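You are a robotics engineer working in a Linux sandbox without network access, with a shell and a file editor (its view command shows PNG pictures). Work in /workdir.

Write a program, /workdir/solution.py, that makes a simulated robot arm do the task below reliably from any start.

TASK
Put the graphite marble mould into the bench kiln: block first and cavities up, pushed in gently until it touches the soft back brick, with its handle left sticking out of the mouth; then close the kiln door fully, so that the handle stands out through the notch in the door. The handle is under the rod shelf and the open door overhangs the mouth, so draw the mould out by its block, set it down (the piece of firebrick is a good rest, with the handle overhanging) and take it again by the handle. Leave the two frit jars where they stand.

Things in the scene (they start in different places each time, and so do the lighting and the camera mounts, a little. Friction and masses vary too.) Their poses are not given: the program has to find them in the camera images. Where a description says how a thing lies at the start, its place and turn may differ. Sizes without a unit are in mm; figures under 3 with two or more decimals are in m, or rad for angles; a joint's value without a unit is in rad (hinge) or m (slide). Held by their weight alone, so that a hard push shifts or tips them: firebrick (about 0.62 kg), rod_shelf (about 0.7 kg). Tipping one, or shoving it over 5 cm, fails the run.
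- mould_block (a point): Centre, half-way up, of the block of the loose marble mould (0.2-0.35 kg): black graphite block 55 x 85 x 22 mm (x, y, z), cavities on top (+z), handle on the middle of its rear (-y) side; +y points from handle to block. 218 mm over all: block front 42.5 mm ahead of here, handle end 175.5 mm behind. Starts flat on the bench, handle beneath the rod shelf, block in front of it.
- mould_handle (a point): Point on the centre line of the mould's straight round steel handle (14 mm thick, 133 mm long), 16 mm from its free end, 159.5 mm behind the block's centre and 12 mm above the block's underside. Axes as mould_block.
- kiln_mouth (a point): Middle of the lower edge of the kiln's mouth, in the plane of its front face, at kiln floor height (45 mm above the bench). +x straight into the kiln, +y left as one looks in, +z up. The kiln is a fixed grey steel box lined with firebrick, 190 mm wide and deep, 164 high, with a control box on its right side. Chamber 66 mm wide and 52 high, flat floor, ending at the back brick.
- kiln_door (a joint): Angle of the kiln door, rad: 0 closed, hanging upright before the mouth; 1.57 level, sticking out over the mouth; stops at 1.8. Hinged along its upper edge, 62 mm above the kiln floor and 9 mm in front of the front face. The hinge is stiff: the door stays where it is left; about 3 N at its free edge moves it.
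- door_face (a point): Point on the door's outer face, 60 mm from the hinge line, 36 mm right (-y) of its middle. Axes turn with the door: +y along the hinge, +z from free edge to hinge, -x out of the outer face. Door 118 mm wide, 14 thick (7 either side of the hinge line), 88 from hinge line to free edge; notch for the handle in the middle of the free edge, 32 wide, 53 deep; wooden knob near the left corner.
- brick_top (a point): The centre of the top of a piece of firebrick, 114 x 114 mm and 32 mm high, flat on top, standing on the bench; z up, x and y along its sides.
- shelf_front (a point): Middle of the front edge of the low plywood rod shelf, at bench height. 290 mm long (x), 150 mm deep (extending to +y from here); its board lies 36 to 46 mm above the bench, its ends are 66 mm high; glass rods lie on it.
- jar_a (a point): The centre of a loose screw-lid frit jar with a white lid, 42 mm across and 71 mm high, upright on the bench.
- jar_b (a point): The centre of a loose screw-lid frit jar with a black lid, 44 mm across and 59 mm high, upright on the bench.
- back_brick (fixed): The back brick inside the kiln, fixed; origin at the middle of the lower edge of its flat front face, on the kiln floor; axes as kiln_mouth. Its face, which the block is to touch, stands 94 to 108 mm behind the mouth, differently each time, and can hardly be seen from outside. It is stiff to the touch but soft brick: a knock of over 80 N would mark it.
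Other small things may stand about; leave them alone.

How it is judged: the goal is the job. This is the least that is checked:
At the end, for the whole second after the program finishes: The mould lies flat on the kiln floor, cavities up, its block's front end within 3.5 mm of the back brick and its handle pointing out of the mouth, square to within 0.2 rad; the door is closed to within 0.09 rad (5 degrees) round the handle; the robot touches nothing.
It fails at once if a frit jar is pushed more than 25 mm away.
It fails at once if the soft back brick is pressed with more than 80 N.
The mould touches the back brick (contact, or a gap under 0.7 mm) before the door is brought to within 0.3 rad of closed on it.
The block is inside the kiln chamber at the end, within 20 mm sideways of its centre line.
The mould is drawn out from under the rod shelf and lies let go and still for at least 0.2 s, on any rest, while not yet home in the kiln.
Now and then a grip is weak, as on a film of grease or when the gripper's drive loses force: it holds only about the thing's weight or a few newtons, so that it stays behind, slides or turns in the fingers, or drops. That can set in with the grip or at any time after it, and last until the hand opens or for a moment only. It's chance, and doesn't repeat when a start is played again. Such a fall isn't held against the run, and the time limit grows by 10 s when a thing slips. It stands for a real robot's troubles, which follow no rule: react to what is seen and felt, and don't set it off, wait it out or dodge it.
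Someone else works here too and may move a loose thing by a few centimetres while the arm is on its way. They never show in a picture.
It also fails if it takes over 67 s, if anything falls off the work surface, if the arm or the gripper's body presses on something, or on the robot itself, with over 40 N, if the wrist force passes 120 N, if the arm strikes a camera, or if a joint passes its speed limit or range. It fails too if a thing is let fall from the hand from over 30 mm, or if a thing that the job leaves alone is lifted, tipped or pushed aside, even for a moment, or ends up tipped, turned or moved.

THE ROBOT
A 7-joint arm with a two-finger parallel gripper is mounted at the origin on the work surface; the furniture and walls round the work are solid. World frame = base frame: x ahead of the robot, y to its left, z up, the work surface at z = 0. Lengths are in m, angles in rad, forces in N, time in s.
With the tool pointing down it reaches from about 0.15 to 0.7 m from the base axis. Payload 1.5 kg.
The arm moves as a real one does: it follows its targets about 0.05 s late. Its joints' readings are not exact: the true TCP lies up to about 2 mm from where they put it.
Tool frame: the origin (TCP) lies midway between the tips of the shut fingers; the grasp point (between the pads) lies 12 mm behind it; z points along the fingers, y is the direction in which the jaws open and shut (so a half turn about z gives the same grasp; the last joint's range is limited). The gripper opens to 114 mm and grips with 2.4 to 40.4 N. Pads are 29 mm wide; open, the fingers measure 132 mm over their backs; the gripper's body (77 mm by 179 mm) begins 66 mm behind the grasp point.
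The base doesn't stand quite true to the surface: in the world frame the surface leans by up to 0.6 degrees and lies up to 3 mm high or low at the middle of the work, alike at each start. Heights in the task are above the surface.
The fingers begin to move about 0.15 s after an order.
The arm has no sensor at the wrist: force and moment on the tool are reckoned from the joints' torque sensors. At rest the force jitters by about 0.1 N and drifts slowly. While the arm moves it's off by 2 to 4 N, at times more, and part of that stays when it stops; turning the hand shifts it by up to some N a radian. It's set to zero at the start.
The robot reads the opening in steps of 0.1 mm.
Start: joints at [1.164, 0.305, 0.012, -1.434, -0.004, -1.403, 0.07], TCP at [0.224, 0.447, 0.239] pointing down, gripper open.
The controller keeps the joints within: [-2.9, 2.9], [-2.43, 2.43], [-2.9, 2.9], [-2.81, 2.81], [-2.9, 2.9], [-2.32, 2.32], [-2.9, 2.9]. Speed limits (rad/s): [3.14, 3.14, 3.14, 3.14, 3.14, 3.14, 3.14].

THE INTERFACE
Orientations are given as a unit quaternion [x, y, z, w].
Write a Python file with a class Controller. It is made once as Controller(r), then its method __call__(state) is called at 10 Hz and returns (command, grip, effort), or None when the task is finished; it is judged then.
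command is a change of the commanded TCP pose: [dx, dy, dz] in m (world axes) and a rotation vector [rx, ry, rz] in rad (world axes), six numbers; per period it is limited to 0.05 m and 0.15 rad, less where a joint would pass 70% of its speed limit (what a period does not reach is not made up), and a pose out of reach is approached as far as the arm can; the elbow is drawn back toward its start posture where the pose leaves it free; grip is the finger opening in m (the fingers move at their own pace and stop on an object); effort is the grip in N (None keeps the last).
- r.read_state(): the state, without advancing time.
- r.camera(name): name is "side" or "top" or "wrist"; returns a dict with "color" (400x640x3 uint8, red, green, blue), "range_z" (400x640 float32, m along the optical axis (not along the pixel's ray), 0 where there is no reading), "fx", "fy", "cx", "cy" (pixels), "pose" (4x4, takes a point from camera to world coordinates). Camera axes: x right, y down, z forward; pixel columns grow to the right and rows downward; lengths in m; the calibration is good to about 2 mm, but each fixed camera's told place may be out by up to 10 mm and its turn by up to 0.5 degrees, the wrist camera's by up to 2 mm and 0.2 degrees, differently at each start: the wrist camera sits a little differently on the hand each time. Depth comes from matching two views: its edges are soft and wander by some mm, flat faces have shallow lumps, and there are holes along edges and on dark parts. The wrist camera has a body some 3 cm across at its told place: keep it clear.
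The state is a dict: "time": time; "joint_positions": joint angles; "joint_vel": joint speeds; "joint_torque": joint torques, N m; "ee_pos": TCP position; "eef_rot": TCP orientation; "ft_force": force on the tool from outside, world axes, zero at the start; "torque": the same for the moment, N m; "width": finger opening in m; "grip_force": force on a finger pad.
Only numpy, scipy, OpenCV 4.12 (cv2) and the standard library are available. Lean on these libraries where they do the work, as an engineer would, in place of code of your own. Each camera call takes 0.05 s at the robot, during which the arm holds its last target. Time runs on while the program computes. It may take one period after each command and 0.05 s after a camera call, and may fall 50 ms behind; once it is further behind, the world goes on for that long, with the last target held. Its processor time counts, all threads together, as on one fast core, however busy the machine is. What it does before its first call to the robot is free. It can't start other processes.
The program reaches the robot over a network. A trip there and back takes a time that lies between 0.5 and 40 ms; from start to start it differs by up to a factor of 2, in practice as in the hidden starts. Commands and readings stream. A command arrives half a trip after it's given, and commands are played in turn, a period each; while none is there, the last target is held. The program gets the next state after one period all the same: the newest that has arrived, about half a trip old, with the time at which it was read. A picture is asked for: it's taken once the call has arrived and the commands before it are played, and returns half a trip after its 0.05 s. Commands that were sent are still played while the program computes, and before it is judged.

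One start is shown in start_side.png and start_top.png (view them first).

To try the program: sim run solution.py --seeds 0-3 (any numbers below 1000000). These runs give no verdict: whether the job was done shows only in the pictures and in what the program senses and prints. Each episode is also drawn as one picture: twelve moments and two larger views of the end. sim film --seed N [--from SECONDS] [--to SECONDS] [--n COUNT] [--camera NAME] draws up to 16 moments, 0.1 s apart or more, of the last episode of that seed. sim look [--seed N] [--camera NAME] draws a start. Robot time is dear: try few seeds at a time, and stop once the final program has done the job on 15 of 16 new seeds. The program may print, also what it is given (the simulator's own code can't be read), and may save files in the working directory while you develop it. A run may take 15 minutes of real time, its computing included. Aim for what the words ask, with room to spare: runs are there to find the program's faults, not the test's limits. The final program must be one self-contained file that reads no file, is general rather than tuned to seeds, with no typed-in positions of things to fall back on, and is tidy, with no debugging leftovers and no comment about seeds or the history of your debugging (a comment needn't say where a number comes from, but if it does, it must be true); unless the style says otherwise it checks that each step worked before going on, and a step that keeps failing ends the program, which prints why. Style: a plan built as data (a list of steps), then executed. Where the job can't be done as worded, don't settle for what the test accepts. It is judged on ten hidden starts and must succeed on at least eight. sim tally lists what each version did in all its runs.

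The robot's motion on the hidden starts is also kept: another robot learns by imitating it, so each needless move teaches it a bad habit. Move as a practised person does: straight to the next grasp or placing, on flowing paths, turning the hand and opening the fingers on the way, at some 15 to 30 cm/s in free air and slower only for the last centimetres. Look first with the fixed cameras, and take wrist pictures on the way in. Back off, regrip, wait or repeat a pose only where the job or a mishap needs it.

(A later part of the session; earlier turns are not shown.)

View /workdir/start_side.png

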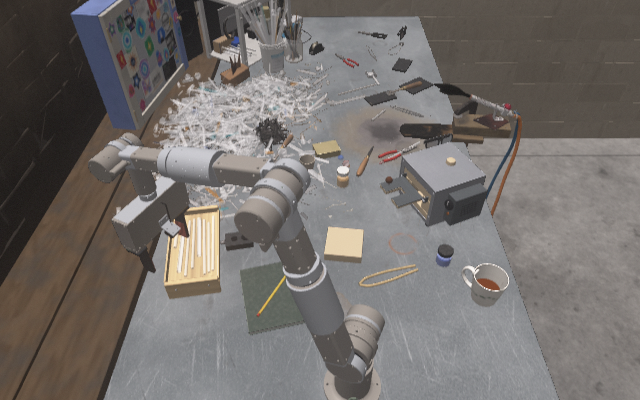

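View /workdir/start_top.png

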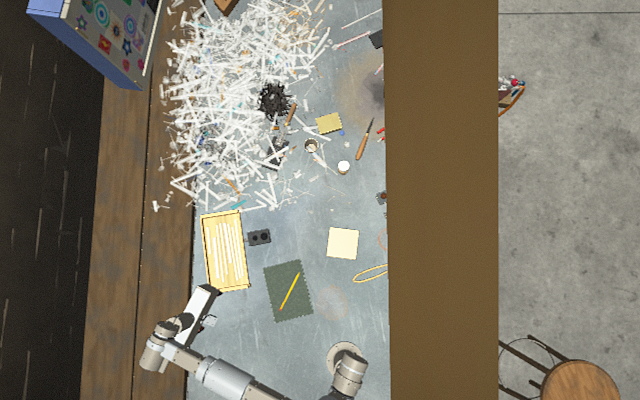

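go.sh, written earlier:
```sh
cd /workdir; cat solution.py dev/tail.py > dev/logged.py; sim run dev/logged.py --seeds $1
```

```bash
cd /workdir && sim tally | tail -40; ls -t pics | head -40; cat dev/show.py; cat dev/go.sh
```

```bash
cd /workdir && cat -n solution.py | sed -n 1,480p
```

```bash
cd /workdir && cat -n solution.py | sed -n 480,930p
```

```text
versions 1-7: 22 runs
version 8, dev/inj_30.py: 1 runs, on seeds 30; peak wrist force 13 N, highest fall 0 mm, largest shift of a thing to be left alone 0 mm
version 9, dev/inj_31.py: 1 runs, on seeds 31; peak wrist force 12 N, highest fall 0 mm, largest shift of a thing to be left alone 0 mm
version 10, dev/inj_32.py: 1 runs, on seeds 32; peak wrist force 11 N, highest fall 0 mm, largest shift of a thing to be left alone 0 mm
version 11, dev/inj_33.py: 1 runs, on seeds 33; peak wrist force 12 N, highest fall 2 mm, largest shift of a thing to be left alone 0 mm
version 12, dev/inj_34.py: 1 runs, on seeds 34; peak wrist force 13 N, highest fall 18 mm, largest shift of a thing to be left alone 0 mm
version 13, dev/inj_35.py: 1 runs, on seeds 35; peak wrist force 14 N, highest fall 10 mm, largest shift of a thing to be left alone 5 mm
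version 14, dev/inj_36.py: 1 runs, on seeds 36; peak wrist force 10 N, highest fall 12 mm, largest shift of a thing to be left alone 0 mm
version 15, dev/inj_40.py: 1 runs, on seeds 40; peak wrist force 10 N, highest fall 0 mm, largest shift of a thing to be left alone 0 mm
version 16, dev/inj_41.py: 1 runs, on seeds 41; peak wrist force 11 N, highest fall 5 mm, largest shift of a thing to be left alone 0 mm
version 17, dev/inj_42.py: 1 runs, on seeds 42; peak wrist force 12 N, highest fall 0 mm, largest shift of a thing to be left alone 0 mm
version 18, solution.py as it stands: 16 runs, on seeds 100-115; peak wrist force 16 N, highest fall 9 mm, largest shift of a thing to be left alone 9 mm
version 19, dev/logged.py: 4 runs, on seeds 100,105,111,114; peak wrist force 17 N, highest fall 0 mm, largest shift of a thing to be left alone 0 mm
film_52_114.png
film_52_111.png
film_52_105.png
film_52_100.png
a.png
film_48_115.png
film_48_114.png
film_48_113.png
film_48_112.png
film_48_111.png
film_48_110.png
film_48_109.png
film_48_108.png
film_48_107.png
film_48_106.png
film_48_105.png
film_48_104.png
film_48_103.png
film_48_102.png
film_48_101.png
film_48_100.png
film_32_42.png
film_31_41.png
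film_30_40.png
film_29_36.png
film_28_35.png
film_27_34.png
film_26_33.png
film_25_32.png
film_24_31.png
film_23_30.png
film_22_25.png
film_21_27.png
film_21_26.png
film_21_25.png
film_21_24.png
film_21_23.png
film_21_22.png
film_21_21.png
film_21_20.png
import sys,time;sys.path.insert(0,'..')
from v import *
import solution as S
np.set_printoptions(suppress=True,linewidth=220,precision=1)
def load(t): return pickle.load(open(f'../data/r{t}.pkl','rb'))
def sheet(items,name='a'):
    I=[]
    for n,c,p,st in items:
        im=p['color'][...,::-1].copy();cv2.putText(im,'%s %.1f'%(n,st['time']),(5,390),0,.8,(0,255,255),2);I.append(im)
    I+=[I[0]*0]*(-len(I)%3)
    cv2.imwrite(f'../pics/{name}.png',np.vstack([np.hstack(I[i:i+3]) for i in range(0,len(I),3)]))
def trace(log,a,b):
    K=log[-1]['kiln'];Ki=np.linalg.inv(K);sc=[1e3,1e3,1e3,57.3,57.3,57.3]
    for l in log:
        if a<=l['time']<=b:
            h=S.pose_of(Ki@l['hand'])*sc;t=S.pose_of(Ki@S.frame(*l['target']))*sc
            fr=S.to_world(Ki@l['hand']@l['held'],[.0425,0,0])*1e3 if l['held'] is not None else ''
            print('%.2f %-10s'%(l['time'],l['step'][:10]),h,'tgt-',t-h,'F',l['ft_force']@K[:3,:3],'nose %.2f w %.1f g %.0f'%(l['nose'],l['width']*1e3,l['grip_force']),fr)
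cd /workdir; cat solution.py dev/tail.py > dev/logged.py; sim run dev/logged.py --seeds $1
```

```text
     1	"""Put the graphite marble mould into the bench kiln and close the door on it.
     2	
     3	The job is the list PLAN near the end of the file. Each result is checked by sight or touch, and
     4	Mishap is raised if it went wrong; the mould is then looked for, put down if need be, and the plan
     5	is taken up again at the step that suits where it is.
     6	
     7	Every frame here has x forward, y left and z up:
     8	  mould  under the middle of the block, x from handle to block
     9	  kiln   on the bench below the middle of the mouth, x into the kiln
    10	  shelf  on the bench at the middle of the front edge, x out from under it
    11	  brick  at the centre of its top
    12	  hand   at the grasp point, x toward the wrist camera, z from the fingers to the wrist
    13	A "pose" is the vector (x, y, z, yaw, nose-up pitch, roll), a "frame" the same as a 4x4 matrix.
    14	"""
    15	from collections import Counter, deque, namedtuple
    16	from itertools import product
    17	
    18	import cv2
    19	import numpy as np
    20	from scipy.spatial.transform import Rotation
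    21	
    22	cv2.setNumThreads(1)
    23	
    24	# The things (m).
    25	BLOCK_LENGTH, BLOCK_WIDTH, BLOCK_HEIGHT = 0.085, 0.055, 0.022
    26	BLOCK_FRONT = BLOCK_LENGTH / 2
    27	CAVITIES = ((0.0205, 0.0147), (-0.0155, 0.0105))  # x and radius, the large one first
    28	HANDLE_END, HANDLE_HEIGHT, HANDLE_RADIUS = -0.1755, 0.012, 0.0065
    29	BRICK_SIDE, BRICK_HEIGHT = 0.114, 0.032
    30	SHELF_LENGTH, SHELF_DEPTH = 0.290, 0.150
    31	KILN_SIDE, KILN_HEIGHT, KILN_FLOOR = 0.190, 0.164, 0.045
    32	KILN_RECESS = 0.004  # of the visible steel front behind the plane of the mouth
    33	BACK_NEAREST, BACK_FARTHEST = 0.094, 0.108
    34	HINGE = np.array([-0.009, 0.0, 0.107])
    35	DOOR_HALF_THICKNESS = 0.007
    36	
    37	# The robot (m, s, N).
    38	PERIOD = 0.1
    39	FIRST_TARGET = np.array([0.224, 0.447, 0.239])  # the TCP as commanded at the start
    40	REACH = 0.8
    41	TIP, PAD_HALF_WIDTH = 0.012, 0.0145
    42	TOOL_IN_HAND = np.diag([1.0, -1.0, -1.0])
    43	EFFORT, FINGER_SPEED = 40.0, 0.1
    44	
    45	# The motion (m, s, rad, N).
    46	FAST, CARRY, BRISK, EASY, SLOW, CREEP = 0.28, 0.23, 0.16, 0.1, 0.07, 0.022
    47	ACCELERATION = 0.6
    48	PATH_METRIC = np.array([1, 1, 1, 0.2, 0.2, 0.2])  # a radian counts as 0.2 m of path
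    49	HANDLE_TILT, MOST_TILT = 0.70, 0.88
    50	DRAW_PITCH = 0.18
    51	BUMP, TOUCH = 18.0, 8.0
    52	ATTEMPTS = 4
    53	
    54	
    55	class Mishap(Exception):
    56	    """A step did not work."""
    57	
    58	
    59	def check(condition, complaint):
    60	    if not condition:
    61	        raise Mishap(complaint)
    62	
    63	
    64	def succeeds(action, *arguments):
    65	    try:
    66	        action(*arguments)
    67	    except Mishap:
    68	        return False
    69	    return True
    70	
    71	
    72	# ---------------------------------------------------------------------------- geometry
    73	
    74	def frames(poses):
    75	    poses = np.asarray(poses, float).reshape(-1, 6)
    76	    out = np.tile(np.eye(4), (len(poses), 1, 1))
    77	    out[:, :3, :3] = Rotation.from_euler("ZYX", poses[:, 3:] * [1, -1, 1]).as_matrix()
    78	    out[:, :3, 3] = poses[:, :3]
    79	    return out
    80	
    81	
    82	def frame(x=0.0, y=0.0, z=0.0, yaw=0.0, pitch=0.0, roll=0.0):
    83	    return frames([x, y, z, yaw, pitch, roll])[0]
    84	
    85	
    86	def pose_of(f):
    87	    return np.r_[f[:3, 3], Rotation.from_matrix(f[:3, :3]).as_euler("ZYX") * [1, -1, 1]]
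    88	
    89	
    90	def to_world(f, points):
    91	    return np.asarray(points) @ f[:3, :3].T + f[:3, 3]
    92	
    93	
    94	def to_local(f, points):
    95	    return (np.asarray(points) - f[:3, 3]) @ f[:3, :3]
    96	
    97	
    98	def unit(v):
    99	    return v / np.linalg.norm(v, axis=-1, keepdims=True)
   100	
   101	
   102	def grid(*axes):
   103	    return np.array(list(product(*(np.atleast_1d(a) for a in axes))), float)
   104	
   105	
   106	def spread(half, step):
   107	    return np.arange(-round(half / step), round(half / step) + 1) * step
   108	
   109	
   110	def in_box(points, low, high):
   111	    return ((points > low) & (points < high)).all(axis=1)
   112	
   113	
   114	def backed(pose, distance):
   115	    """The hand's pose drawn back along its fingers."""
   116	    return pose + np.r_[frame(*pose)[:3, 2] * distance, 0, 0, 0]
   117	
   118	
   119	def pad_drop(tilt):
   120	    """How far the lowest corner of a pad hangs below the grasp point."""
   121	    return TIP * np.cos(tilt) + PAD_HALF_WIDTH * abs(np.sin(tilt))
   122	
   123	
   124	def door_point(angle, along, out):
   125	    """A point in the kiln's frame, `along` the door from its hinge and `out` of its mid-plane."""
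   126	    s, c = np.sin(angle), np.cos(angle)
   127	    return HINGE + along * np.array([-s, 0, -c]) + out * np.array([-c, 0, s])
   128	
   129	
   130	# ---------------------------------------------------------------------------- pictures
   131	
   132	class View:
   133	    """One colour and depth picture."""
   134	
   135	    def __init__(self, shot):
   136	        self.camera, self.depth = shot["pose"], shot["range_z"]
   137	        self.focal = np.array([shot["fx"], shot["fy"]])
   138	        self.centre = np.array([shot["cx"], shot["cy"]])
   139	        self.red = np.ascontiguousarray(shot["color"][..., 0])  # best contrast on brick and steel
   140	        self.shade = np.log(cv2.GaussianBlur(self.red.astype(np.float32), (0, 0), 0.7) + 8)
   141	
   142	    def project(self, points):
   143	        local = to_local(self.camera, points)
   144	        z = np.maximum(local[..., 2], 1e-3)
   145	        return local[..., :2] / z[..., None] * self.focal + self.centre, z
   146	
   147	    def lift(self, pixels, z):
   148	        z = np.asarray(z)[..., None]
   149	        return to_world(self.camera, np.concatenate([(pixels - self.centre) / self.focal * z, z], -1))
   150	
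   151	    def cloud(self, step=2):
   152	        """World points and their brightness."""
   153	        rows, columns = (step * i for i in np.nonzero(self.depth[::step, ::step]))
   154	        return self.lift(np.c_[columns, rows], self.depth[rows, columns]), self.red[rows, columns]
   155	
   156	    def beyond(self, points):
   157	        """How far behind each point the seen surface lies; NaN where nothing is read."""
   158	        pixels, z = self.project(points)
   159	        u, v = np.rint(pixels[..., 0]).astype(int), np.rint(pixels[..., 1]).astype(int)
   160	        height, width = self.depth.shape
   161	        seen = self.depth[v.clip(0, height - 1), u.clip(0, width - 1)]
   162	        valid = (u > 1) & (u < width - 2) & (v > 1) & (v < height - 2) & (seen > 0)
   163	        return np.where(valid, seen - z, np.nan)
   164	
   165	    def bench_near(self, place):
   166	        """The height of the part of the bench in view that is nearest to a place."""
   167	        points = self.cloud(6)[0]
   168	        points = points[abs(points[:, 2]) < 0.008]
   169	        check(len(points) > 50, "the bench is not in view")
   170	        nearest = np.argsort(np.linalg.norm(points[:, :2] - place[:2], axis=1))[:1000]
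   171	        return np.median(points[nearest, 2])
   172	
   173	
   174	# A model holds points on a thing's surface with their normals; points on its visible edges with
   175	# their tangents and the direction in which the picture gets brighter; points just off the thing,
   176	# where no surface should be seen; and how freely a fit may shift and turn it along each axis.
   177	Model = namedtuple("Model", "surface normals edges tangents brighter empty freedom")
   178	
   179	
   180	def make_model(surfaces, edges, freedom, empty=()):
   181	    def columns(parts):
   182	        return [np.vstack(c) for c in zip(*(np.broadcast_arrays(*part) for part in parts))]
   183	    return Model(*columns(surfaces), *columns(edges), np.reshape(empty, (-1, 3)), np.array(freedom))
   184	
   185	
   186	def mould_model():
   187	    surfaces = [(grid(spread(0.035, 0.01), spread(0.022, 0.011), BLOCK_HEIGHT), [0, 0, 1])]
   188	    for turn in (-0.4, 0, 0.4):
   189	        normal = np.array([0, np.sin(turn), np.cos(turn)])
   190	        axis = grid(HANDLE_END + np.arange(0, 0.07, 0.004), 0, HANDLE_HEIGHT)
   191	        surfaces.append((axis + HANDLE_RADIUS * normal, normal))
   192	    turns = np.linspace(0, 2 * np.pi, 32, endpoint=False)
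   193	    outward = np.c_[np.cos(turns), np.sin(turns), 0 * turns]
   194	    edges = [([x, 0, BLOCK_HEIGHT] + radius * outward, np.cross([0, 0, 1], outward), outward)
   195	             for x, radius in CAVITIES]
   196	    past_end = grid(HANDLE_END - np.arange(0.007, 0.023, 0.003), spread(0.002, 0.002), HANDLE_HEIGHT + 0.005)
   197	    return make_model(surfaces, edges, [0.005, 0.005, 0.005, 0.04, 0.04, 0.04], past_end)
   198	
   199	
   200	def brick_model():
   201	    inner, run = np.linspace(-0.053, 0.053, 9), spread(0.048, 0.008)[:, None]
   202	    sides = [(np.array(n), np.cross([0, 0, 1], n)) for n in ([1, 0, 0], [0, 1, 0], [-1, 0, 0], [0, -1, 0])]
   203	    edges = [(n * BRICK_SIDE / 2 + run * t, t, -n) for n, t in sides]
   204	    return make_model([(grid(inner, inner, 0), [0, 0, 1])], edges, [0.01, 0.01, 0.005, 1e-5, 1e-5, 0.1])
   205	
   206	
   207	def kiln_model():
   208	    """The lower part of the front: a steel frame round a recessed brick lining."""
   209	    steel, lining = KILN_RECESS, KILN_RECESS + 0.005
   210	    posts = [-0.093, -0.089, -0.085, 0.085, 0.089, 0.093]
   211	    surfaces = [(grid(steel, spread(0.075, 0.015), [0.017, 0.023]), [-1, 0, 0]),
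   212	                (grid(steel, posts, np.arange(0.018, 0.055, 0.006)), [-1, 0, 0]),
   213	                (grid(lining, spread(0.07, 0.014), [0.033, 0.040]), [-1, 0, 0])]
   214	    edges = []
   215	    for side in (-1, 1):
   216	        edges.append((grid(steel, side * 0.0965, np.arange(0.017, 0.052, 0.002)), [0, 0, 1], [0, side, 0]))
   217	        edges.append((grid(steel, side * 0.079, np.arange(0.031, 0.045, 0.002)), [0, 0, 1], [0, -side, 0]))
   218	    return make_model(surfaces, edges, [0.01, 0.01, 1e-5, 1e-5, 1e-5, 0.05])
   219	
   220	
   221	MOULD, BRICK, KILN = mould_model(), brick_model(), kiln_model()
   222	
   223	
   224	def agreement(view, model, candidates, slack=0.004):
   225	    """For each frame, how many of the model's points the depth picture bears out, and how many it belies."""
   226	    surface, empty = (view.beyond(points @ candidates[:, :3, :3].transpose(0, 2, 1) + candidates[:, None, :3, 3])
   227	                      for points in (model.surface, model.empty))
   228	    return (abs(surface) < slack).sum(axis=1), (surface >= slack).sum(axis=1) + (abs(empty) < slack).sum(axis=1)
   229	
   230	
   231	def surface_offsets(view, model, f, reach):
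   232	    """Points, directions and distances by which the model's surface misses the depth picture."""
   233	    world = to_world(f, model.surface)
   234	    beyond = view.beyond(world)
   235	    sight = model.surface - to_local(f, view.camera[:3, 3])
   236	    offsets = beyond / view.project(world)[1] * (sight * model.normals).sum(axis=1)
   237	    use = abs(beyond) < 2 * reach + 0.002
   238	    return model.surface[use], model.normals[use], offsets[use]
   239	
   240	
   241	def edge_offsets(view, model, f, reach):
   242	    """Points, directions and distances by which the model's edges miss the colour picture."""
   243	    across = unit(np.cross(model.tangents, model.edges - to_local(f, view.camera[:3, 3])))
   244	    across *= np.sign((across * model.brighter).sum(axis=1))[:, None]
   245	    steps = spread(reach + 0.001, 0.00025)
   246	    pixels = view.project(to_world(f, model.edges[:, None] + steps[:, None] * across[:, None]))[0]
   247	    profile = cv2.remap(view.shade, pixels.astype(np.float32), None, cv2.INTER_LINEAR,
   248	                        borderMode=cv2.BORDER_REPLICATE)
   249	    rise = profile[:, 8:] - profile[:, :-8]
   250	    in_view = ((pixels > 0) & (pixels < np.array(view.depth.shape[::-1]) - 1)).all(axis=(1, 2))
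   251	    hidden = view.beyond(to_world(f, model.edges)) < -0.01
   252	    use = in_view & ~hidden & (rise.max(axis=1) > 0.12)
   253	    use &= use.sum() >= 14  # a few stray edges would only mislead
   254	    return model.edges[use], across[use], steps[4:-4][rise.argmax(axis=1)][use]
   255	
   256	
   257	def fit(view, model, candidates, least=20):
   258	    """The candidate frame that suits the picture best, refined; None if it isn't borne out."""
   259	    seen, missed = agreement(view, model, candidates)
   260	    f = candidates[np.argmax(seen - 2 * missed)]
   261	    for reach in (0.005, 0.004, 0.003, 0.002, 0.002):
   262	        normal, moment = np.diag(model.freedom ** -2.0), np.zeros(6)
   263	        for measure, noise in ((surface_offsets, 0.0015), (edge_offsets, 0.0005)):
   264	            points, directions, offsets = measure(view, model, f, reach)
   265	            jacobian = np.c_[directions, np.cross(points, directions)]
   266	            weighted = jacobian.T / noise ** 2 / (1 + (2 * offsets / reach) ** 2)
   267	            normal += weighted @ jacobian
   268	            moment += weighted @ offsets
   269	        x, y, z, roll, dip, yaw = np.linalg.solve(normal, moment)
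   270	        f = f @ frame(x, y, z, yaw, -dip, roll)
   271	    seen, missed = agreement(view, model, f[None])
   272	    return f if seen[0] >= least and missed[0] <= 0.3 * seen[0] else None
   273	
   274	
   275	def cavity_discs(view):
   276	    """Centres and radii of the dark round patches in a picture."""
   277	    smooth = cv2.GaussianBlur(view.red, (3, 3), 0)
   278	    for level in (10, 16, 24, 35, 50):
   279	        outlines = cv2.findContours((smooth < level).astype(np.uint8), cv2.RETR_LIST, cv2.CHAIN_APPROX_NONE)[0]
   280	        for outline in (o for o in outlines if 30 < len(o) < 300):
   281	            (u, v), axes, _ = cv2.fitEllipse(outline)
   282	            if not 0.93 < cv2.contourArea(outline) / (np.pi / 4 * axes[0] * axes[1] + 1e-6) < 1.07:
   283	                continue
   284	            left, top, width, height = cv2.boundingRect(outline)
   285	            patch = view.depth[top:top + height, left:left + width]
   286	            if patch.any():
   287	                z = np.median(patch[patch > 0])
   288	                yield view.lift(np.array([u, v]), z), (max(axes) + 1) / 2 * z / view.focal[0]
   289	
   290	
   291	def find_mould(view, guesses):
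   292	    """The mould's frame: from its pair of cavities if both show, else from the guessed frames."""
   293	    discs = list(cavity_discs(view))
   294	    large, small = ([c for c, r in discs if abs(r / radius - 1) < 0.18] for _, radius in CAVITIES)
   295	    pairs = []
   296	    for a, b in product(large, small):
   297	        d = a - b
   298	        if abs(np.linalg.norm(d) - (CAVITIES[0][0] - CAVITIES[1][0])) < 0.005:
   299	            heading = frame(*a, np.arctan2(d[1], d[0]), np.arcsin(unit(d)[2]))
   300	            pairs.append(heading @ frame(-CAVITIES[0][0], 0, -BLOCK_HEIGHT))
   301	    found = fit(view, MOULD, np.array(pairs)) if pairs else None
   302	    return fit(view, MOULD, guesses) if found is None else found
   303	
   304	
   305	def find_brick(view, guess):
   306	    """The firebrick's frame within a few centimetres of a guess, or None."""
   307	    x, y, _, yaw, _, _ = pose_of(guess)
   308	    top = view.bench_near(guess[:3, 3]) + BRICK_HEIGHT
   309	    shifts = spread(0.064, 0.008)
   310	    return fit(view, BRICK, frames(grid(x + shifts, y + shifts, top, yaw + spread(0.6, 0.15), 0, 0)), least=18)
   311	
   312	
   313	def find_kiln(view, guess):
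   314	    """The kiln's frame from a close view of its front, or None."""
   315	    x, y, _, yaw, _, _ = pose_of(guess)
   316	    base = frame(x, y, view.bench_near(guess[:3, 3]), yaw)
   317	    shifts = grid(spread(0.028, 0.004), spread(0.027, 0.003), 0, spread(0.06, 0.03), 0, 0)
   318	    return fit(view, KILN, base @ frames(shifts))
   319	
   320	
   321	def door_angle(points, kiln):
   322	    """The door's angle, from the points that lie on its two leaves."""
   323	    local = to_local(kiln, points) - HINGE
   324	    radius = np.hypot(local[:, 0], local[:, 2])
   325	    leaves = (abs(abs(local[:, 1]) - 0.037) < 0.014) & (abs(radius - 0.058) < 0.02) & (local[:, 0] < -0.001)
   326	    check(leaves.sum() > 20, "the kiln door is not in view")
   327	    angles = np.arctan2(-local[leaves, 0], -local[leaves, 2]) - np.arcsin(DOOR_HALF_THICKNESS / radius[leaves])
   328	    return np.median(angles)
   329	
   330	
   331	def levelled_cloud(view):
   332	    """A fixed camera's points within reach, z above the bench, and their brightness over the bench's."""
   333	    points, brightness = view.cloud(1)
   334	    keep = (points[:, 0] > 0) & (np.hypot(points[:, 0], points[:, 1]) < REACH + 0.1) & (abs(points[:, 2]) < 0.2)
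   335	    points, brightness = points[keep], brightness[keep]
   336	    basis = np.c_[points[:, :2], np.ones(len(points))]
   337	    sample, heights = basis[::11], points[::11, 2]
   338	    plane = np.array([0, 0, np.median(heights[abs(heights) < 0.035])])
   339	    for slack in (0.012, 0.008, 0.005, 0.004):
   340	        flat = abs(heights - sample @ plane) < slack
   341	        plane = np.linalg.lstsq(sample[flat], heights[flat], rcond=None)[0]
   342	    points[:, 2] -= basis @ plane
   343	    return points, brightness / np.median(brightness[abs(points[:, 2]) < 0.004])
   344	
   345	
   346	def find_rectangle(points, hits, size, yaws, name):
   347	    """Frame of the rectangle on the bench that the points marked as hits fill, and no more."""
   348	    cell, rim = 0.005, 0.015
   349	    check(hits.any(), f"the {name} is not in view")
   350	    half = int((np.hypot(*size) / 2 + rim) / cell)
   351	    corner = points[hits, :2].min(axis=0) - (half + 1) * cell
   352	    shape = ((points[hits, :2].max(axis=0) - corner) / cell).astype(int) + half + 2
   353	    bins = dict(bins=shape, range=np.c_[corner, corner + shape * cell])
   354	    votes = np.histogram2d(*points[:, :2].T, weights=np.where(hits, 1.0, -1.0), **bins)[0]
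   355	    votes = np.sign(votes).astype(np.float32)
   356	    offsets = np.stack(np.meshgrid(*[spread(half * cell, cell)] * 2, indexing="ij"), -1)
   357	    best_score, best = 0.3 * size[0] * size[1] / cell ** 2, None
   358	    for yaw in yaws:
   359	        outside = (abs(offsets @ frame(yaw=yaw)[:2, :2]) - np.array(size) / 2).max(axis=-1)
   360	        template = (np.clip(-outside / cell, -1, 1) * (outside < rim)).astype(np.float32)
   361	        _, score, _, (j, i) = cv2.minMaxLoc(cv2.matchTemplate(np.maximum(votes, -0.5), template, cv2.TM_CCORR))
   362	        if score > best_score:
   363	            best_score, best = score, frame(*(corner + (np.array([i, j]) + half + 0.5) * cell), 0, yaw)
   364	    check(best is not None, f"the {name} is not in view")
   365	    return best
   366	
   367	
   368	def find_layout(top, side):
   369	    """Rough frames of shelf, mould, firebrick and kiln."""
   370	    points, brightness = levelled_cloud(top)
   371	    shelf = find_rectangle(points, abs(points[:, 2] - 0.055) < 0.017, (SHELF_DEPTH, SHELF_LENGTH),
   372	                           np.arange(0, np.pi, 0.08), "rod shelf")
   373	    graphite = (abs(points[:, 2] - BLOCK_HEIGHT) < 0.01) & (brightness < 0.7)
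   374	    beside = in_box(abs(to_local(shelf, points)), [SHELF_DEPTH / 2, -1, -1], [SHELF_DEPTH / 2 + 0.16, 0.2, 1])
   375	    mould = find_rectangle(points[beside], graphite[beside], (BLOCK_LENGTH, BLOCK_WIDTH),
   376	                           pose_of(shelf)[3] + spread(0.5, 0.07), "mould")
   377	    if to_local(shelf, mould[:3, 3])[0] < 0:
   378	        shelf, mould = shelf @ frame(yaw=np.pi), mould @ frame(yaw=np.pi)
   379	
   380	    # Either camera's view of the firebrick and the kiln may be blocked, so both are used.
   381	    points, brightness = (np.concatenate(pair) for pair in zip((points, brightness), levelled_cloud(side)))
   382	    brick = find_rectangle(points, (abs(points[:, 2] - BRICK_HEIGHT) < 0.007) & (brightness > 1),
   383	                           (BRICK_SIDE, BRICK_SIDE), np.arange(0, np.pi / 2, 0.12), "firebrick")
   384	    lid = abs(points[:, 2] - KILN_HEIGHT) < 0.008
   385	    telling = lid | (points[:, 2] < 0.14)
   386	    body = find_rectangle(points[telling], lid[telling], (KILN_SIDE, KILN_SIDE), np.arange(0, np.pi / 2, 0.06), "kiln")
   387	    # The kiln's front is the side from which the open door sticks out.
   388	    fronts = [body @ frame(yaw=turn * np.pi / 2) @ frame(-KILN_SIDE / 2 - KILN_RECESS) for turn in range(4)]
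   389	    raised = points[abs(points[:, 2] - HINGE[2]) < 0.035]
   390	    kiln = max(fronts, key=lambda f: in_box(to_local(f, raised), [-0.1, -0.06, 0], [-0.06, 0.06, 1]).sum())
   391	    return shelf @ frame(SHELF_DEPTH / 2), mould, brick @ frame(z=BRICK_HEIGHT), kiln
   392	
   393	
   394	# ---------------------------------------------------------------------------- motion
   395	
   396	Waypoint = namedtuple("Waypoint", "pose speed blend", defaults=(0.04,))
   397	
   398	
   399	def sample_path(start, speed, waypoints):
   400	    """Poses a period apart on a rounded path that ends at rest, with the speed at each and the
   401	    number of them that leads up to each waypoint."""
   402	    corners = np.array([start] + [w.pose for w in waypoints])
   403	    legs = np.diff(corners, axis=0)
   404	    lengths = np.maximum(np.linalg.norm(legs * PATH_METRIC, axis=1), 1e-6)
   405	    u = np.linspace(0, 1, 21)[1:, None]
   406	    points, limits, marks = [start], [max(speed, waypoints[0].speed)], []
   407	    for i, waypoint in enumerate(waypoints):
   408	        last = i + 1 == len(waypoints)
   409	        blend = 0 if last else min(waypoint.blend, lengths[i] / 2.1, lengths[i + 1] / 2.1)
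   410	        entry = corners[i + 1] - legs[i] * blend / lengths[i]
   411	        points.extend(points[-1] + u * (entry - points[-1]))
   412	        limits.extend([waypoint.speed] * len(u))
   413	        if not last:
   414	            leave = corners[i + 1] + legs[i + 1] * blend / lengths[i + 1]
   415	            points.extend((1 - u) ** 2 * entry + 2 * u * (1 - u) * corners[i + 1] + u ** 2 * leave)
   416	            limits.extend(np.linspace(waypoint.speed, waypoints[i + 1].speed, len(u)))
   417	        marks.append(len(points) - 1 - (0 if last else len(u) // 2))
   418	    points = np.array(points)
   419	    steps = np.diff(points, axis=0) * PATH_METRIC
   420	    ds = np.maximum(np.linalg.norm(steps, axis=1), 1e-9)
   421	    turn = np.linalg.norm(np.diff(steps / ds[:, None], axis=0), axis=1)
   422	    curvature = np.r_[0, 2 * turn / (ds[1:] + ds[:-1]), 0]
   423	    square = np.minimum(np.square(limits), ACCELERATION / (curvature + 1e-6))
   424	    square[0], square[-1] = speed ** 2, 0
   425	    ramp = 2 * ACCELERATION * np.r_[0, np.cumsum(ds)]
   426	    square = np.minimum.accumulate(square - ramp) + ramp
   427	    square = np.minimum.accumulate((square + ramp)[::-1])[::-1] - ramp
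   428	    speeds = np.sqrt(np.maximum(square, 1e-8))
   429	    times = np.r_[0, np.cumsum(2 * ds / (speeds[1:] + speeds[:-1]))]
   430	    ticks = np.linspace(0, times[-1], int(np.ceil(times[-1] / PERIOD)) + 1)[1:]
   431	    poses = np.column_stack([np.interp(ticks, times, column) for column in points.T])
   432	    counts = np.ceil(times[marks] / times[-1] * len(ticks) - 0.2).astype(int)
   433	    return poses, np.interp(ticks, times, speeds), counts
   434	
   435	
   436	class Arm:
   437	    """Keeps the commanded hand pose, and moves it. Whatever takes time is a generator of commands."""
   438	
   439	    def __init__(self, state):
   440	        self.forces = deque(maxlen=5)
   441	        self.sense(state)
   442	        self.target = np.r_[FIRST_TARGET + [0, 0, TIP], pose_of(self.hand)[3], 0, 0]
   443	        self.speed, self.opening = 0.0, state["width"]
   444	
   445	    def sense(self, state):
   446	        turn = Rotation.from_quat(state["eef_rot"]).as_matrix() @ TOOL_IN_HAND
   447	        self.hand = np.eye(4)
   448	        self.hand[:3, :3], self.hand[:3, 3] = turn, state["ee_pos"] + TIP * turn[:, 2]
   449	        self.width, self.squeeze = state["width"], state["grip_force"]
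   450	        self.force = np.array(state["ft_force"])
   451	        self.forces.append(self.force)
   452	
   453	    def usual_force(self):
   454	        return np.median(self.forces, axis=0)
   455	
   456	    def within_turn(self, pose):
   457	        """The same pose with its yaw in the range that the last joint can serve."""
   458	        bearing = np.arctan2(pose[1], pose[0])
   459	        return np.r_[pose[:3], bearing + (pose[3] - bearing + np.pi) % (2 * np.pi) - np.pi, pose[4:]]
   460	
   461	    def command(self, pose):
   462	        old, new = frame(*self.target), frame(*pose)
   463	        self.target = pose
   464	        shift = to_world(new, [0, 0, -TIP]) - to_world(old, [0, 0, -TIP])
   465	        turn = Rotation.from_matrix(new[:3, :3] @ old[:3, :3].T).as_rotvec()
   466	        return np.r_[shift, turn], self.opening, EFFORT
   467	
   468	    def move(self, waypoints, until=-1, limit=BUMP, watch=None):
   469	        """Follow the waypoints, handing over at waypoint `until` without slowing for it.
   470	        Stops early, and returns True, if `watch()` holds or the force changes by `limit`."""
   471	        waypoints = [w._replace(pose=self.within_turn(w.pose)) for w in waypoints]
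   472	        poses, speeds, counts = sample_path(self.target, self.speed, waypoints)
   473	        usual = self.usual_force()
   474	        for pose, self.speed in zip(poses[:counts[until]], speeds):
   475	            yield self.command(pose)
   476	            if watch and watch():
   477	                self.speed = 0.0
   478	                return True
   479	            if np.linalg.norm(self.force - usual) > limit:
   480	                yield from self.ease()
```

```text
   480	                yield from self.ease()
   481	                return True
   482	        return False
   483	
   484	    def ease(self):
   485	        """Stop pressing: take the hand's actual pose as its target."""
   486	        self.speed = 0.0
   487	        yield self.command(self.within_turn(pose_of(self.hand)))
   488	
   489	    def travel(self, waypoints, until=-1, limit=BUMP):
   490	        check(not (yield from self.move(waypoints, until, limit)), "the hand ran into something")
   491	
   492	    def wait(self, longest, done=None):
   493	        for _ in range(round(longest / PERIOD)):
   494	            if done and done():
   495	                break
   496	            self.speed = 0.0
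   497	            yield self.command(self.target)
   498	
   499	    def close(self):
   500	        self.opening = 0.0
   501	        yield from self.wait(0.6 + self.width / FINGER_SPEED, lambda: self.squeeze > 0.8 * EFFORT)
   502	
   503	    def open(self, opening):
   504	        clear = min(self.width + 0.008, opening - 0.002)
   505	        self.opening = opening
   506	        yield from self.wait(1.0, lambda: self.width > clear)
   507	        check(self.width > clear, "the fingers did not open")
   508	
   509	
   510	# ---------------------------------------------------------------------------- the job
   511	
   512	class Job:
   513	    """What is known of the scene, and the steps of the plan."""
   514	
   515	    def __init__(self, robot, arm):
   516	        self.robot, self.arm = robot, arm
   517	        self.shelf = self.mould = self.brick = self.kiln = self.door = None
   518	        self.hand_in_camera = None
   519	        self.bench = 0.0
   520	        self.held = None  # the mould in the hand's frame, while it is held
   521	        self.held_width = 0.0
   522	
   523	    # Looking
   524	
   525	    def look(self):
   526	        return View(self.robot.camera("wrist"))
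   527	
   528	    def see_mould(self, view):
   529	        """Find the mould where it lies: near where it was, or in the kiln with only its handle showing."""
   530	        guesses = self.mould @ frames(grid(spread(0.02, 0.002), spread(0.012, 0.002), 0, 0, 0, 0))
   531	        if self.depth_in_kiln() > -0.03:
   532	            lying = []
   533	            for depth in np.arange(0.006, 0.114, 0.003):
   534	                tipped = np.arcsin((KILN_FLOOR + 0.005) / (BLOCK_FRONT - HANDLE_END - depth))
   535	                sills = frames(grid(0, spread(0.005, 0.0025), KILN_FLOOR, spread(0.06, 0.03), [0, tipped], 0))
   536	                lying.append(self.kiln @ sills @ frame(depth - BLOCK_FRONT))
   537	            guesses = np.concatenate([guesses, *lying])
   538	        found = find_mould(view, guesses)
   539	        check(found is not None, "the mould is not in view")
   540	        self.mould = found
   541	
   542	    def see_held_mould(self, view):
   543	        """Find the mould in the hand, where it may have turned or slid."""
   544	        hand = view.camera @ self.hand_in_camera
   545	        turns = frames(grid(0, 0, 0, 0, np.arange(-0.39, 0.2, 0.015), 0))
   546	        slides = frames(grid(np.arange(-0.042, 0.016, 0.003), 0, 0, 0, 0, 0))
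   547	        found = find_mould(view, (hand @ turns[:, None] @ self.held @ slides).reshape(-1, 4, 4))
   548	        check(found is not None, "the mould is not in the hand")
   549	        self.mould, self.held = found, np.linalg.inv(hand) @ found
   550	
   551	    def see_brick(self, view):
   552	        found = find_brick(view, self.brick)
   553	        self.brick = self.brick if found is None else found
   554	        return found is not None
   555	
   556	    def see_door(self, view):
   557	        points = view.cloud()[0]
   558	        fingers = in_box(to_local(view.camera @ self.hand_in_camera, points), [-0.04, -0.1, -0.016], [0.022, 0.1, 1])
   559	        self.door = door_angle(points[~fingers], self.kiln)
   560	
   561	    # Where the mould is
   562	
   563	    def front_in_kiln_frame(self):
   564	        mould = self.mould if self.held is None else self.arm.hand @ self.held
   565	        return to_local(self.kiln, to_world(mould, [BLOCK_FRONT, 0, 0]))
   566	
   567	    def depth_in_kiln(self):
   568	        return self.front_in_kiln_frame()[0]
   569	
   570	    def is_in_kiln(self):
   571	        x, y, z = self.front_in_kiln_frame()
   572	        return x > 0.004 and abs(y) < 0.015 and z > KILN_FLOOR - 0.018
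   573	
   574	    def is_over_brick(self, point, margin=0.0):
   575	        return abs(to_local(self.brick, point)[:2]).max() < BRICK_SIDE / 2 + margin
   576	
   577	    def is_on_brick(self):
   578	        return (self.is_over_brick(self.mould[:3, 3], -0.015) and self.mould[2, 2] > np.cos(0.08)
   579	                and abs(self.mould[2, 3] - self.brick[2, 3]) < 0.006)
   580	
   581	    def clearance(self, points):
   582	        """How far the nearest of the points is from the firebrick or the bench."""
   583	        local = to_local(self.brick, points)
   584	        off_brick = np.maximum(abs(local[:, :2]).max(axis=1) - BRICK_SIDE / 2, local[:, 2])
   585	        return min(off_brick.min(), points[:, 2].min() - self.bench)
   586	
   587	    def is_airborne(self):
   588	        underside = grid(np.linspace(-1, 1, 9) * BLOCK_FRONT, np.linspace(-1, 1, 7) * BLOCK_WIDTH / 2, 0)
   589	        return self.clearance(to_world(self.mould, underside)) > 0.005
   590	
   591	    def under_shelf(self):
   592	        """The length of handle that may still be under the shelf."""
   593	        x, y, _ = to_local(self.shelf, to_world(self.mould, [HANDLE_END, 0, 0]))
   594	        length = 0.016 - x if abs(y) < SHELF_LENGTH / 2 + 0.02 else 0
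   595	        return min(length, -HANDLE_END - BLOCK_FRONT)
   596	
   597	    # Holding
   598	
   599	    def grip_from_above(self):
   600	        """Pose and opening for a grip on the block near the balance point, or else the nearest grip
   601	        along the mould that leaves the hand clear of the open door and the firebrick."""
   602	        _, _, _, yaw, pitch, roll = pose_of(self.mould)
   603	        grips = [(np.r_[to_world(self.mould, [x, 0, 0.0175]), yaw, max(pitch, 0), roll], BLOCK_WIDTH + 0.017)
   604	                 for x in (-0.015, -0.027, 0, 0.014, 0.027)]
   605	        grips += [(self.off_bench(np.r_[to_world(self.mould, [x, 0, HANDLE_HEIGHT]), yaw, 0.2, 0]), 0.027)
   606	                  for x in np.arange(-0.07, -0.165, -0.01)]
   607	
   608	        def room(grip):
   609	            pose, opening = grip
   610	            backs = np.array([-1, 1]) * (opening / 2 + 0.01)
   611	            fingers = to_world(frame(*pose), grid(np.linspace(-1, 1, 5) * PAD_HALF_WIDTH, backs, [-TIP, 0.01]))
   612	            return min(self.clearance(fingers + [0, 0, 0.002]), -0.15 - to_local(self.kiln, pose[:3])[0], 0.003)
   613	
   614	        return max(grips, key=room)
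   615	
   616	    def grip_on_handle(self):
   617	        """Near its end and leaning back, so that the hand stays clear of the open door."""
   618	        point = to_world(self.mould, [HANDLE_END + 0.019, 0, HANDLE_HEIGHT])
   619	        return self.off_bench(np.r_[point, pose_of(self.mould)[3], HANDLE_TILT, 0])
   620	
   621	    def off_bench(self, pose):
   622	        """The pose, raised if need be so that the pads clear the bench or the firebrick."""
   623	        ground = self.brick[2, 3] if self.is_over_brick(pose[:3], 0.015) else self.bench
   624	        return np.r_[pose[:2], max(pose[2], ground + pad_drop(pose[4]) + 0.002), pose[3:]]
   625	
   626	    def grasp(self, grip):
   627	        """The last centimetres down to a grip, and the closing of the fingers."""
   628	        arm = self.arm
   629	        yield from arm.travel([Waypoint(backed(grip, 0.024), 0.13, 0.008), Waypoint(grip, SLOW)], limit=12.0)
   630	        yield from arm.close()
   631	        x, _, z, _, pitch, _ = pose_of(np.linalg.inv(arm.hand) @ self.mould)
   632	        self.held, self.held_width = frame(x, 0, z, 0, pitch), arm.width  # the jaws centre and square it
   633	        check(not self.is_lost(), "the fingers closed on nothing")
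   634	        check(not self.is_slack(), "the grip has no force")
   635	
   636	    def hand_for(self, mould):
   637	        return pose_of(mould @ np.linalg.inv(self.held))
   638	
   639	    def hand_at_kiln(self, depth, height):
   640	        """The hand's pose that has the block's front `depth` inside the kiln, `height` off its floor."""
   641	        pose = self.hand_for(self.kiln @ frame(depth - BLOCK_FRONT, 0, KILN_FLOOR + height))
   642	        return np.r_[pose[:4], np.clip(pose[4], HANDLE_TILT - 0.04, MOST_TILT), 0]
   643	
   644	    def holds_handle_end(self):
   645	        return np.linalg.inv(self.held)[0, 3] < HANDLE_END + 0.035 and self.arm.target[4] > HANDLE_TILT - 0.1
   646	
   647	    def can_be_levelled(self, most_tilt=MOST_TILT):
   648	        return pose_of(np.linalg.inv(self.held))[4] < most_tilt
   649	
   650	    def is_lost(self):
   651	        return self.arm.width < max(0.6 * self.held_width, 0.005)
   652	
   653	    def is_slack(self):
   654	        return self.is_lost() or self.arm.squeeze < 0.7 * EFFORT
   655	
   656	    def carry(self, waypoints, until=-1):
   657	        stopped = yield from self.arm.move(waypoints, until, watch=self.is_slack)
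   658	        self.mould = self.arm.hand @ self.held
   659	        check(not stopped, "the grip failed or the mould struck something")
   660	
   661	    def release(self, opening=None):
   662	        self.mould, self.held = self.arm.hand @ self.held, None
   663	        yield from self.arm.open(opening or self.held_width + 0.022)
   664	
   665	    # The steps
   666	
   667	    def survey(self):
   668	        top, side = (View(self.robot.camera(name)) for name in ("top", "side"))
   669	        self.hand_in_camera = np.linalg.inv(self.look().camera) @ self.arm.hand
   670	        self.shelf, self.mould, self.brick, self.kiln = find_layout(top, side)
   671	        yield from ()  # a step like the others, but without motion
   672	
   673	    def take_block(self):
   674	        arm = self.arm
   675	        for height, speed in ((0.11, FAST), (0.058, BRISK)):
   676	            grip, arm.opening = self.grip_from_above()
   677	            yield from arm.travel([Waypoint(backed(grip, height), speed), Waypoint(grip, EASY)], until=0)
   678	            view = self.look()
   679	            self.see_mould(view)
   680	            self.bench = view.bench_near(self.mould[:3, 3])
   681	        check(self.mould[2, 2] > 0.75, "the mould does not lie cavities up")
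   682	        grip, arm.opening = self.grip_from_above()
   683	        yield from self.grasp(grip)
   684	
   685	    def draw_out(self):
   686	        """Out along the handle, nose rising to clear the firebrick while the handle's end stays low."""
   687	        for _ in range(ATTEMPTS):
   688	            under = self.under_shelf()
   689	            if under <= 0:
   690	                return
   691	            end = frame(*to_world(self.mould, [HANDLE_END, 0, 0])[:2], self.bench, pose_of(self.mould)[3])
   692	            # How far the handle's end has come, and its height; the last only keeps the motion flowing.
   693	            stations = [(under - 0.055, 0.002), (under + 0.008, 0.013), (under + 0.05, 0.022)]
   694	            path = [Waypoint(self.hand_for(end @ frame(x, 0, z, 0, DRAW_PITCH) @ frame(-HANDLE_END)), BRISK)
   695	                    for x, z in stations if x > 0]
   696	            yield from self.carry(path, until=-2)
   697	            view = self.look()
   698	            self.see_held_mould(view)
   699	            self.see_brick(view)
   700	            self.mould = frame(*self.arm.target) @ self.held
   701	        check(self.under_shelf() <= 0, "the handle stays under the shelf")
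   702	
   703	    def rest_on_brick(self):
   704	        """Set the block on the middle of the firebrick, already square to the kiln."""
   705	        def resting(back, height, pitch=0.0):
   706	            place = self.brick[:3, 3] + [0, 0, height]
   707	            place[:2] -= back * unit(self.brick[:2, 3] - self.mould[:2, 3])
   708	            return self.hand_for(frame(*place, pose_of(self.kiln)[3], pitch))
   709	
   710	        path = []
   711	        if self.mould[2, 3] < self.brick[2, 3] + 0.005:
   712	            x, y, _, yaw, _, _ = pose_of(self.mould)
   713	            path.append(Waypoint(self.hand_for(frame(x, y, self.brick[2, 3] + 0.018, yaw)), BRISK, 0.015))
   714	        distance = np.linalg.norm(self.brick[:2, 3] - self.mould[:2, 3])
   715	        path.append(Waypoint(resting(min(0.035, distance / 2), 0.02, 0.05), FAST))
   716	        yield from self.carry(path + [Waypoint(resting(0, 0.01), EASY)], until=-2)
   717	        view = self.look()
   718	        self.see_held_mould(view)
   719	        if not self.see_brick(view):
   720	            yield from self.carry([Waypoint(resting(0, 0.09), BRISK)])
   721	            check(self.see_brick(self.look()), "the firebrick is not in view")
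   722	        down = Waypoint(resting(0, 0.0015), 0.035)
   723	        yield from self.carry([Waypoint(resting(0, 0.012), EASY), down], until=0)
   724	        yield from self.arm.move([down], limit=TOUCH)
   725	        yield from self.release()
   726	
   727	    def take_handle(self):
   728	        arm = self.arm
   729	        grip = self.grip_on_handle()
   730	        path = [Waypoint(backed(grip, 0.04), CARRY), Waypoint(grip, EASY)]
   731	        if np.linalg.norm(arm.target[:3] - grip[:3]) > 0.06 and arm.target[2] < grip[2] + 0.02:
   732	            path.insert(0, Waypoint(arm.target + [0, 0, 0.035, 0, 0, 0], BRISK, 0.02))
   733	        yield from arm.travel(path, until=-2)
   734	        view = self.look()
   735	        self.see_mould(view)
   736	        if not self.is_in_kiln():
   737	            self.see_brick(view)
   738	            check(self.is_on_brick(), "the mould does not lie flat on the firebrick")
   739	        arm.opening = 0.04
   740	        yield from self.grasp(self.grip_on_handle())
   741	
   742	    def lift(self):
   743	        lifted = self.arm.target + [0, 0, 0.03, 0, 0, 0]
   744	        yield from self.carry([Waypoint(lifted, SLOW, 0.01), Waypoint(self.hand_at_kiln(-0.08, 0.02), EASY)], until=0)
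   745	        self.see_held_mould(self.look())
   746	        check(self.is_airborne() and self.can_be_levelled(), "the mould turned in the fingers")
   747	
   748	    def carry_to_mouth(self):
   749	        """Bring the block before the mouth, where one picture shows both it and the kiln's front."""
   750	        path = [Waypoint(self.hand_at_kiln(-0.085, 0.012), CARRY)]
   751	        for depth in (-0.055, -0.04, -0.028):
   752	            path += [Waypoint(self.hand_at_kiln(depth, 0.012), EASY), Waypoint(self.hand_at_kiln(-0.02, 0.012), SLOW)]
   753	            yield from self.carry(path, until=-2)
   754	            view, path = self.look(), []
   755	            kiln = find_kiln(view, self.kiln)
   756	            if kiln is not None:
   757	                break
   758	        check(kiln is not None, "the kiln's front is not in view")
   759	        self.kiln = kiln
   760	        self.see_held_mould(view)
   761	        check(self.is_airborne() and self.can_be_levelled(), "the mould turned in the fingers")
   762	
   763	    def slide_in(self):
   764	        arm = self.arm
   765	        path = [Waypoint(self.hand_at_kiln(depth, height), speed) for depth, height, speed in
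   766	                ((-0.024, 0.012, SLOW), (-0.008, 0.012, 0.055), (0.018, 0.012, SLOW), (0.08, 0, SLOW))]
   767	        yield from self.carry(path, until=1)
   768	        yield from arm.wait(0.5, lambda: abs(self.front_in_kiln_frame()[1]) < 0.003)
   769	        yield from arm.move(path[2:], until=0, limit=TOUCH)
   770	        self.see_held_mould(self.look())
   771	        check(self.is_in_kiln(), "the block did not pass the mouth")
   772	
   773	    def push_home(self):
   774	        """Set the block down on the floor, then slide it on slowly until the back brick is felt."""
   775	        arm = self.arm
   776	        inward, usual = self.kiln[:3, 0], arm.usual_force()
   777	
   778	        def resisted():
   779	            return (usual - arm.force) @ inward > TOUCH
   780	
   781	        landing = max(BACK_NEAREST - 0.009, self.depth_in_kiln() + 0.001)
   782	        path = [Waypoint(self.hand_at_kiln(landing, 0), SLOW, 0.008),
   783	                Waypoint(self.hand_at_kiln(BACK_FARTHEST + 0.008, 0), CREEP)]
   784	        if not (yield from arm.move(path, watch=lambda: resisted() or self.is_lost())):
   785	            yield from arm.wait(0.3, resisted)
   786	        felt, depth = resisted(), self.depth_in_kiln()
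   787	        yield from arm.ease()
   788	        check(felt and depth < BACK_FARTHEST + 0.005, "the back brick was not felt")
   789	        check(depth > BACK_NEAREST - 0.006, "the mould stuck short of the back brick")
   790	        yield from self.release()
   791	
   792	    def withdraw(self):
   793	        arm = self.arm
   794	        pushed_to, outside = self.depth_in_kiln(), self.hand_on_kiln([-0.13, 0, 0.088])
   795	        yield from arm.travel([Waypoint(outside, BRISK, 0.015), Waypoint(outside + [0, 0, 0.04, 0, 0, 0], BRISK)],
   796	                              until=0)
   797	        view = self.look()
   798	        self.see_mould(view)
   799	        self.see_door(view)
   800	        check(self.is_in_kiln() and self.depth_in_kiln() > pushed_to - 0.007 and self.mould[2, 2] > np.cos(0.08),
   801	              "the mould did not stay home")
   802	
   803	    def hand_on_kiln(self, point):
   804	        return pose_of(self.kiln @ frame(*point, 0, HANDLE_TILT))
   805	
   806	    def hand_on_door(self, angle, gap=0.0):
   807	        """The shut fingertips against the right leaf of the door at this angle."""
   808	        corner = PAD_HALF_WIDTH * abs(np.cos(angle + HANDLE_TILT))
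   809	        tip = door_point(angle, 0.066, DOOR_HALF_THICKNESS + corner + gap) + [0, -0.037, 0]
   810	        return backed(self.hand_on_kiln(tip), TIP)
   811	
   812	    def close_door(self):
   813	        """Rise past the door's free edge, sweep the door down until its stop is felt, and back away."""
   814	        arm = self.arm
   815	        arm.opening = 0.0
   816	        above = self.hand_on_door(self.door, 0.016)
   817	        path = [Waypoint(above, BRISK, 0.015)]
   818	        if self.door > 0.8:
   819	            path.insert(0, Waypoint(self.hand_on_kiln([-0.13, -0.025, to_local(self.kiln, above[:3])[2]]), BRISK, 0.02))
   820	        path += [Waypoint(self.hand_on_door(a), 0.09) for a in np.arange(self.door, 0.2, -0.15)]
   821	        shut = Waypoint(self.hand_on_door(0, -0.004), CREEP)
   822	        if not (yield from arm.move(path + [Waypoint(self.hand_on_door(0.1), SLOW), shut], until=-2, limit=15.0)):
   823	            yield from arm.move([shut], limit=5.0)
   824	        yield from arm.travel([Waypoint(backed(arm.target, 0.03) - np.r_[0.035 * self.kiln[:3, 0], 0, 0, 0], BRISK)],
   825	                              limit=np.inf)
   826	        self.see_door(self.look())
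   827	        check(self.door < 0.07, f"the door stays open by {self.door:.2f} rad")
   828	
   829	    # After a mishap
   830	
   831	    def put_down(self):
   832	        """Lower the mould onto what lies beneath its block."""
   833	        arm = self.arm
   834	        ground = self.brick[2, 3] if self.is_over_brick(self.mould[:3, 3], 0.02) else self.bench
   835	        ground, back = (self.kiln[2, 3] + KILN_FLOOR, 0) if self.is_in_kiln() else (ground, 0.005)
   836	        along, _, height = np.linalg.inv(self.held)[:3, 3]
   837	        tilt = min(arm.target[4], HANDLE_TILT) if along < -BLOCK_FRONT else 0
   838	        low = np.r_[arm.target[:2] - back * self.mould[:2, 0], ground + height, arm.target[3], tilt, 0]
   839	        yield from arm.move([Waypoint(self.off_bench(low), SLOW)], limit=14.0)
   840	
   841	    def recover(self):
   842	        """Find out what became of the mould, and return the step with which to go on."""
   843	        arm = self.arm
   844	        if self.held is not None:
   845	            yield from arm.wait(0.2)
   846	            if not (self.is_lost() or self.is_in_kiln()) and succeeds(self.see_held_mould, self.look()):
   847	                if not self.is_slack() and self.is_airborne() and not self.is_in_kiln():
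   848	                    if self.holds_handle_end() and self.can_be_levelled():
   849	                        return Job.carry_to_mouth
   850	                    if self.can_be_levelled(1.0):
   851	                        return Job.rest_on_brick if self.holds_handle_end() else Job.draw_out
   852	            if not self.is_lost():
   853	                yield from self.put_down()
   854	            yield from self.release(max(self.held_width + 0.022, 0.05))
   855	        at_rest = self.is_in_kiln() or self.is_over_brick(self.mould[:3, 3])
   856	        for rise in (0.04 if at_rest else 0.09, 0.1):
   857	            yield from arm.move([Waypoint(backed(arm.target, rise), BRISK)], limit=np.inf)
   858	            view = self.look()
   859	            if succeeds(self.see_mould, view):
   860	                self.see_brick(view)
   861	                return Job.take_handle if self.is_in_kiln() or self.is_on_brick() else Job.take_block
   862	        raise Mishap("the mould cannot be found again")
   863	
   864	
   865	# A step has a name, an action, a condition under which it is already done,
   866	# and says whether a mishap in it calls for finding the mould again.
   867	Step = namedtuple("Step", "name action done recovers", defaults=(None, True))
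   868	PLAN = [
   869	    Step("survey the bench", Job.survey, recovers=False),
   870	    Step("take the mould by its block", Job.take_block),
   871	    Step("draw it out from under the shelf", Job.draw_out),
   872	    Step("rest it on the firebrick", Job.rest_on_brick),
   873	    Step("take it by its handle", Job.take_handle),
   874	    Step("lift it off the firebrick", Job.lift, done=Job.is_in_kiln),
   875	    Step("carry it to the kiln's mouth", Job.carry_to_mouth, done=Job.is_in_kiln),
   876	    Step("slide it in", Job.slide_in, done=Job.is_in_kiln),
   877	    Step("push it home", Job.push_home),
   878	    Step("withdraw the hand", Job.withdraw),
   879	    Step("close the door", Job.close_door, recovers=False),
   880	]
   881	
   882	
   883	def execute(plan, job):
   884	    failures, index = Counter(), 0
   885	    while index < len(plan):
   886	        step = plan[index]
   887	        try:
   888	            if not (step.done and step.done(job)):
   889	                yield from step.action(job)
   890	            index += 1
   891	        except Mishap as mishap:
   892	            failures[step.name] += 1
   893	            print(f"Could not {step.name}: {mishap}.")
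   894	            check(failures[step.name] < ATTEMPTS, f"could not {step.name} in {ATTEMPTS} tries")
   895	            if step.recovers:
   896	                index = [s.action for s in plan].index((yield from job.recover()))
   897	    print(f"Done: block {1000 * job.depth_in_kiln():.0f} mm into the kiln, door at {job.door:.2f} rad.")
   898	
   899	
   900	class Controller:
   901	    def __init__(self, r):
   902	        self.robot, self.arm, self.commands = r, None, None
   903	
   904	    def __call__(self, state):
   905	        if self.arm is None:
   906	            self.arm = Arm(state)
   907	            self.commands = execute(PLAN, Job(self.robot, self.arm))
   908	        else:
   909	            self.arm.sense(state)
   910	        try:
   911	            return next(self.commands, None)
   912	        except Mishap as mishap:
   913	            print(f"Stopped: {mishap}.")
   914	            return None
```

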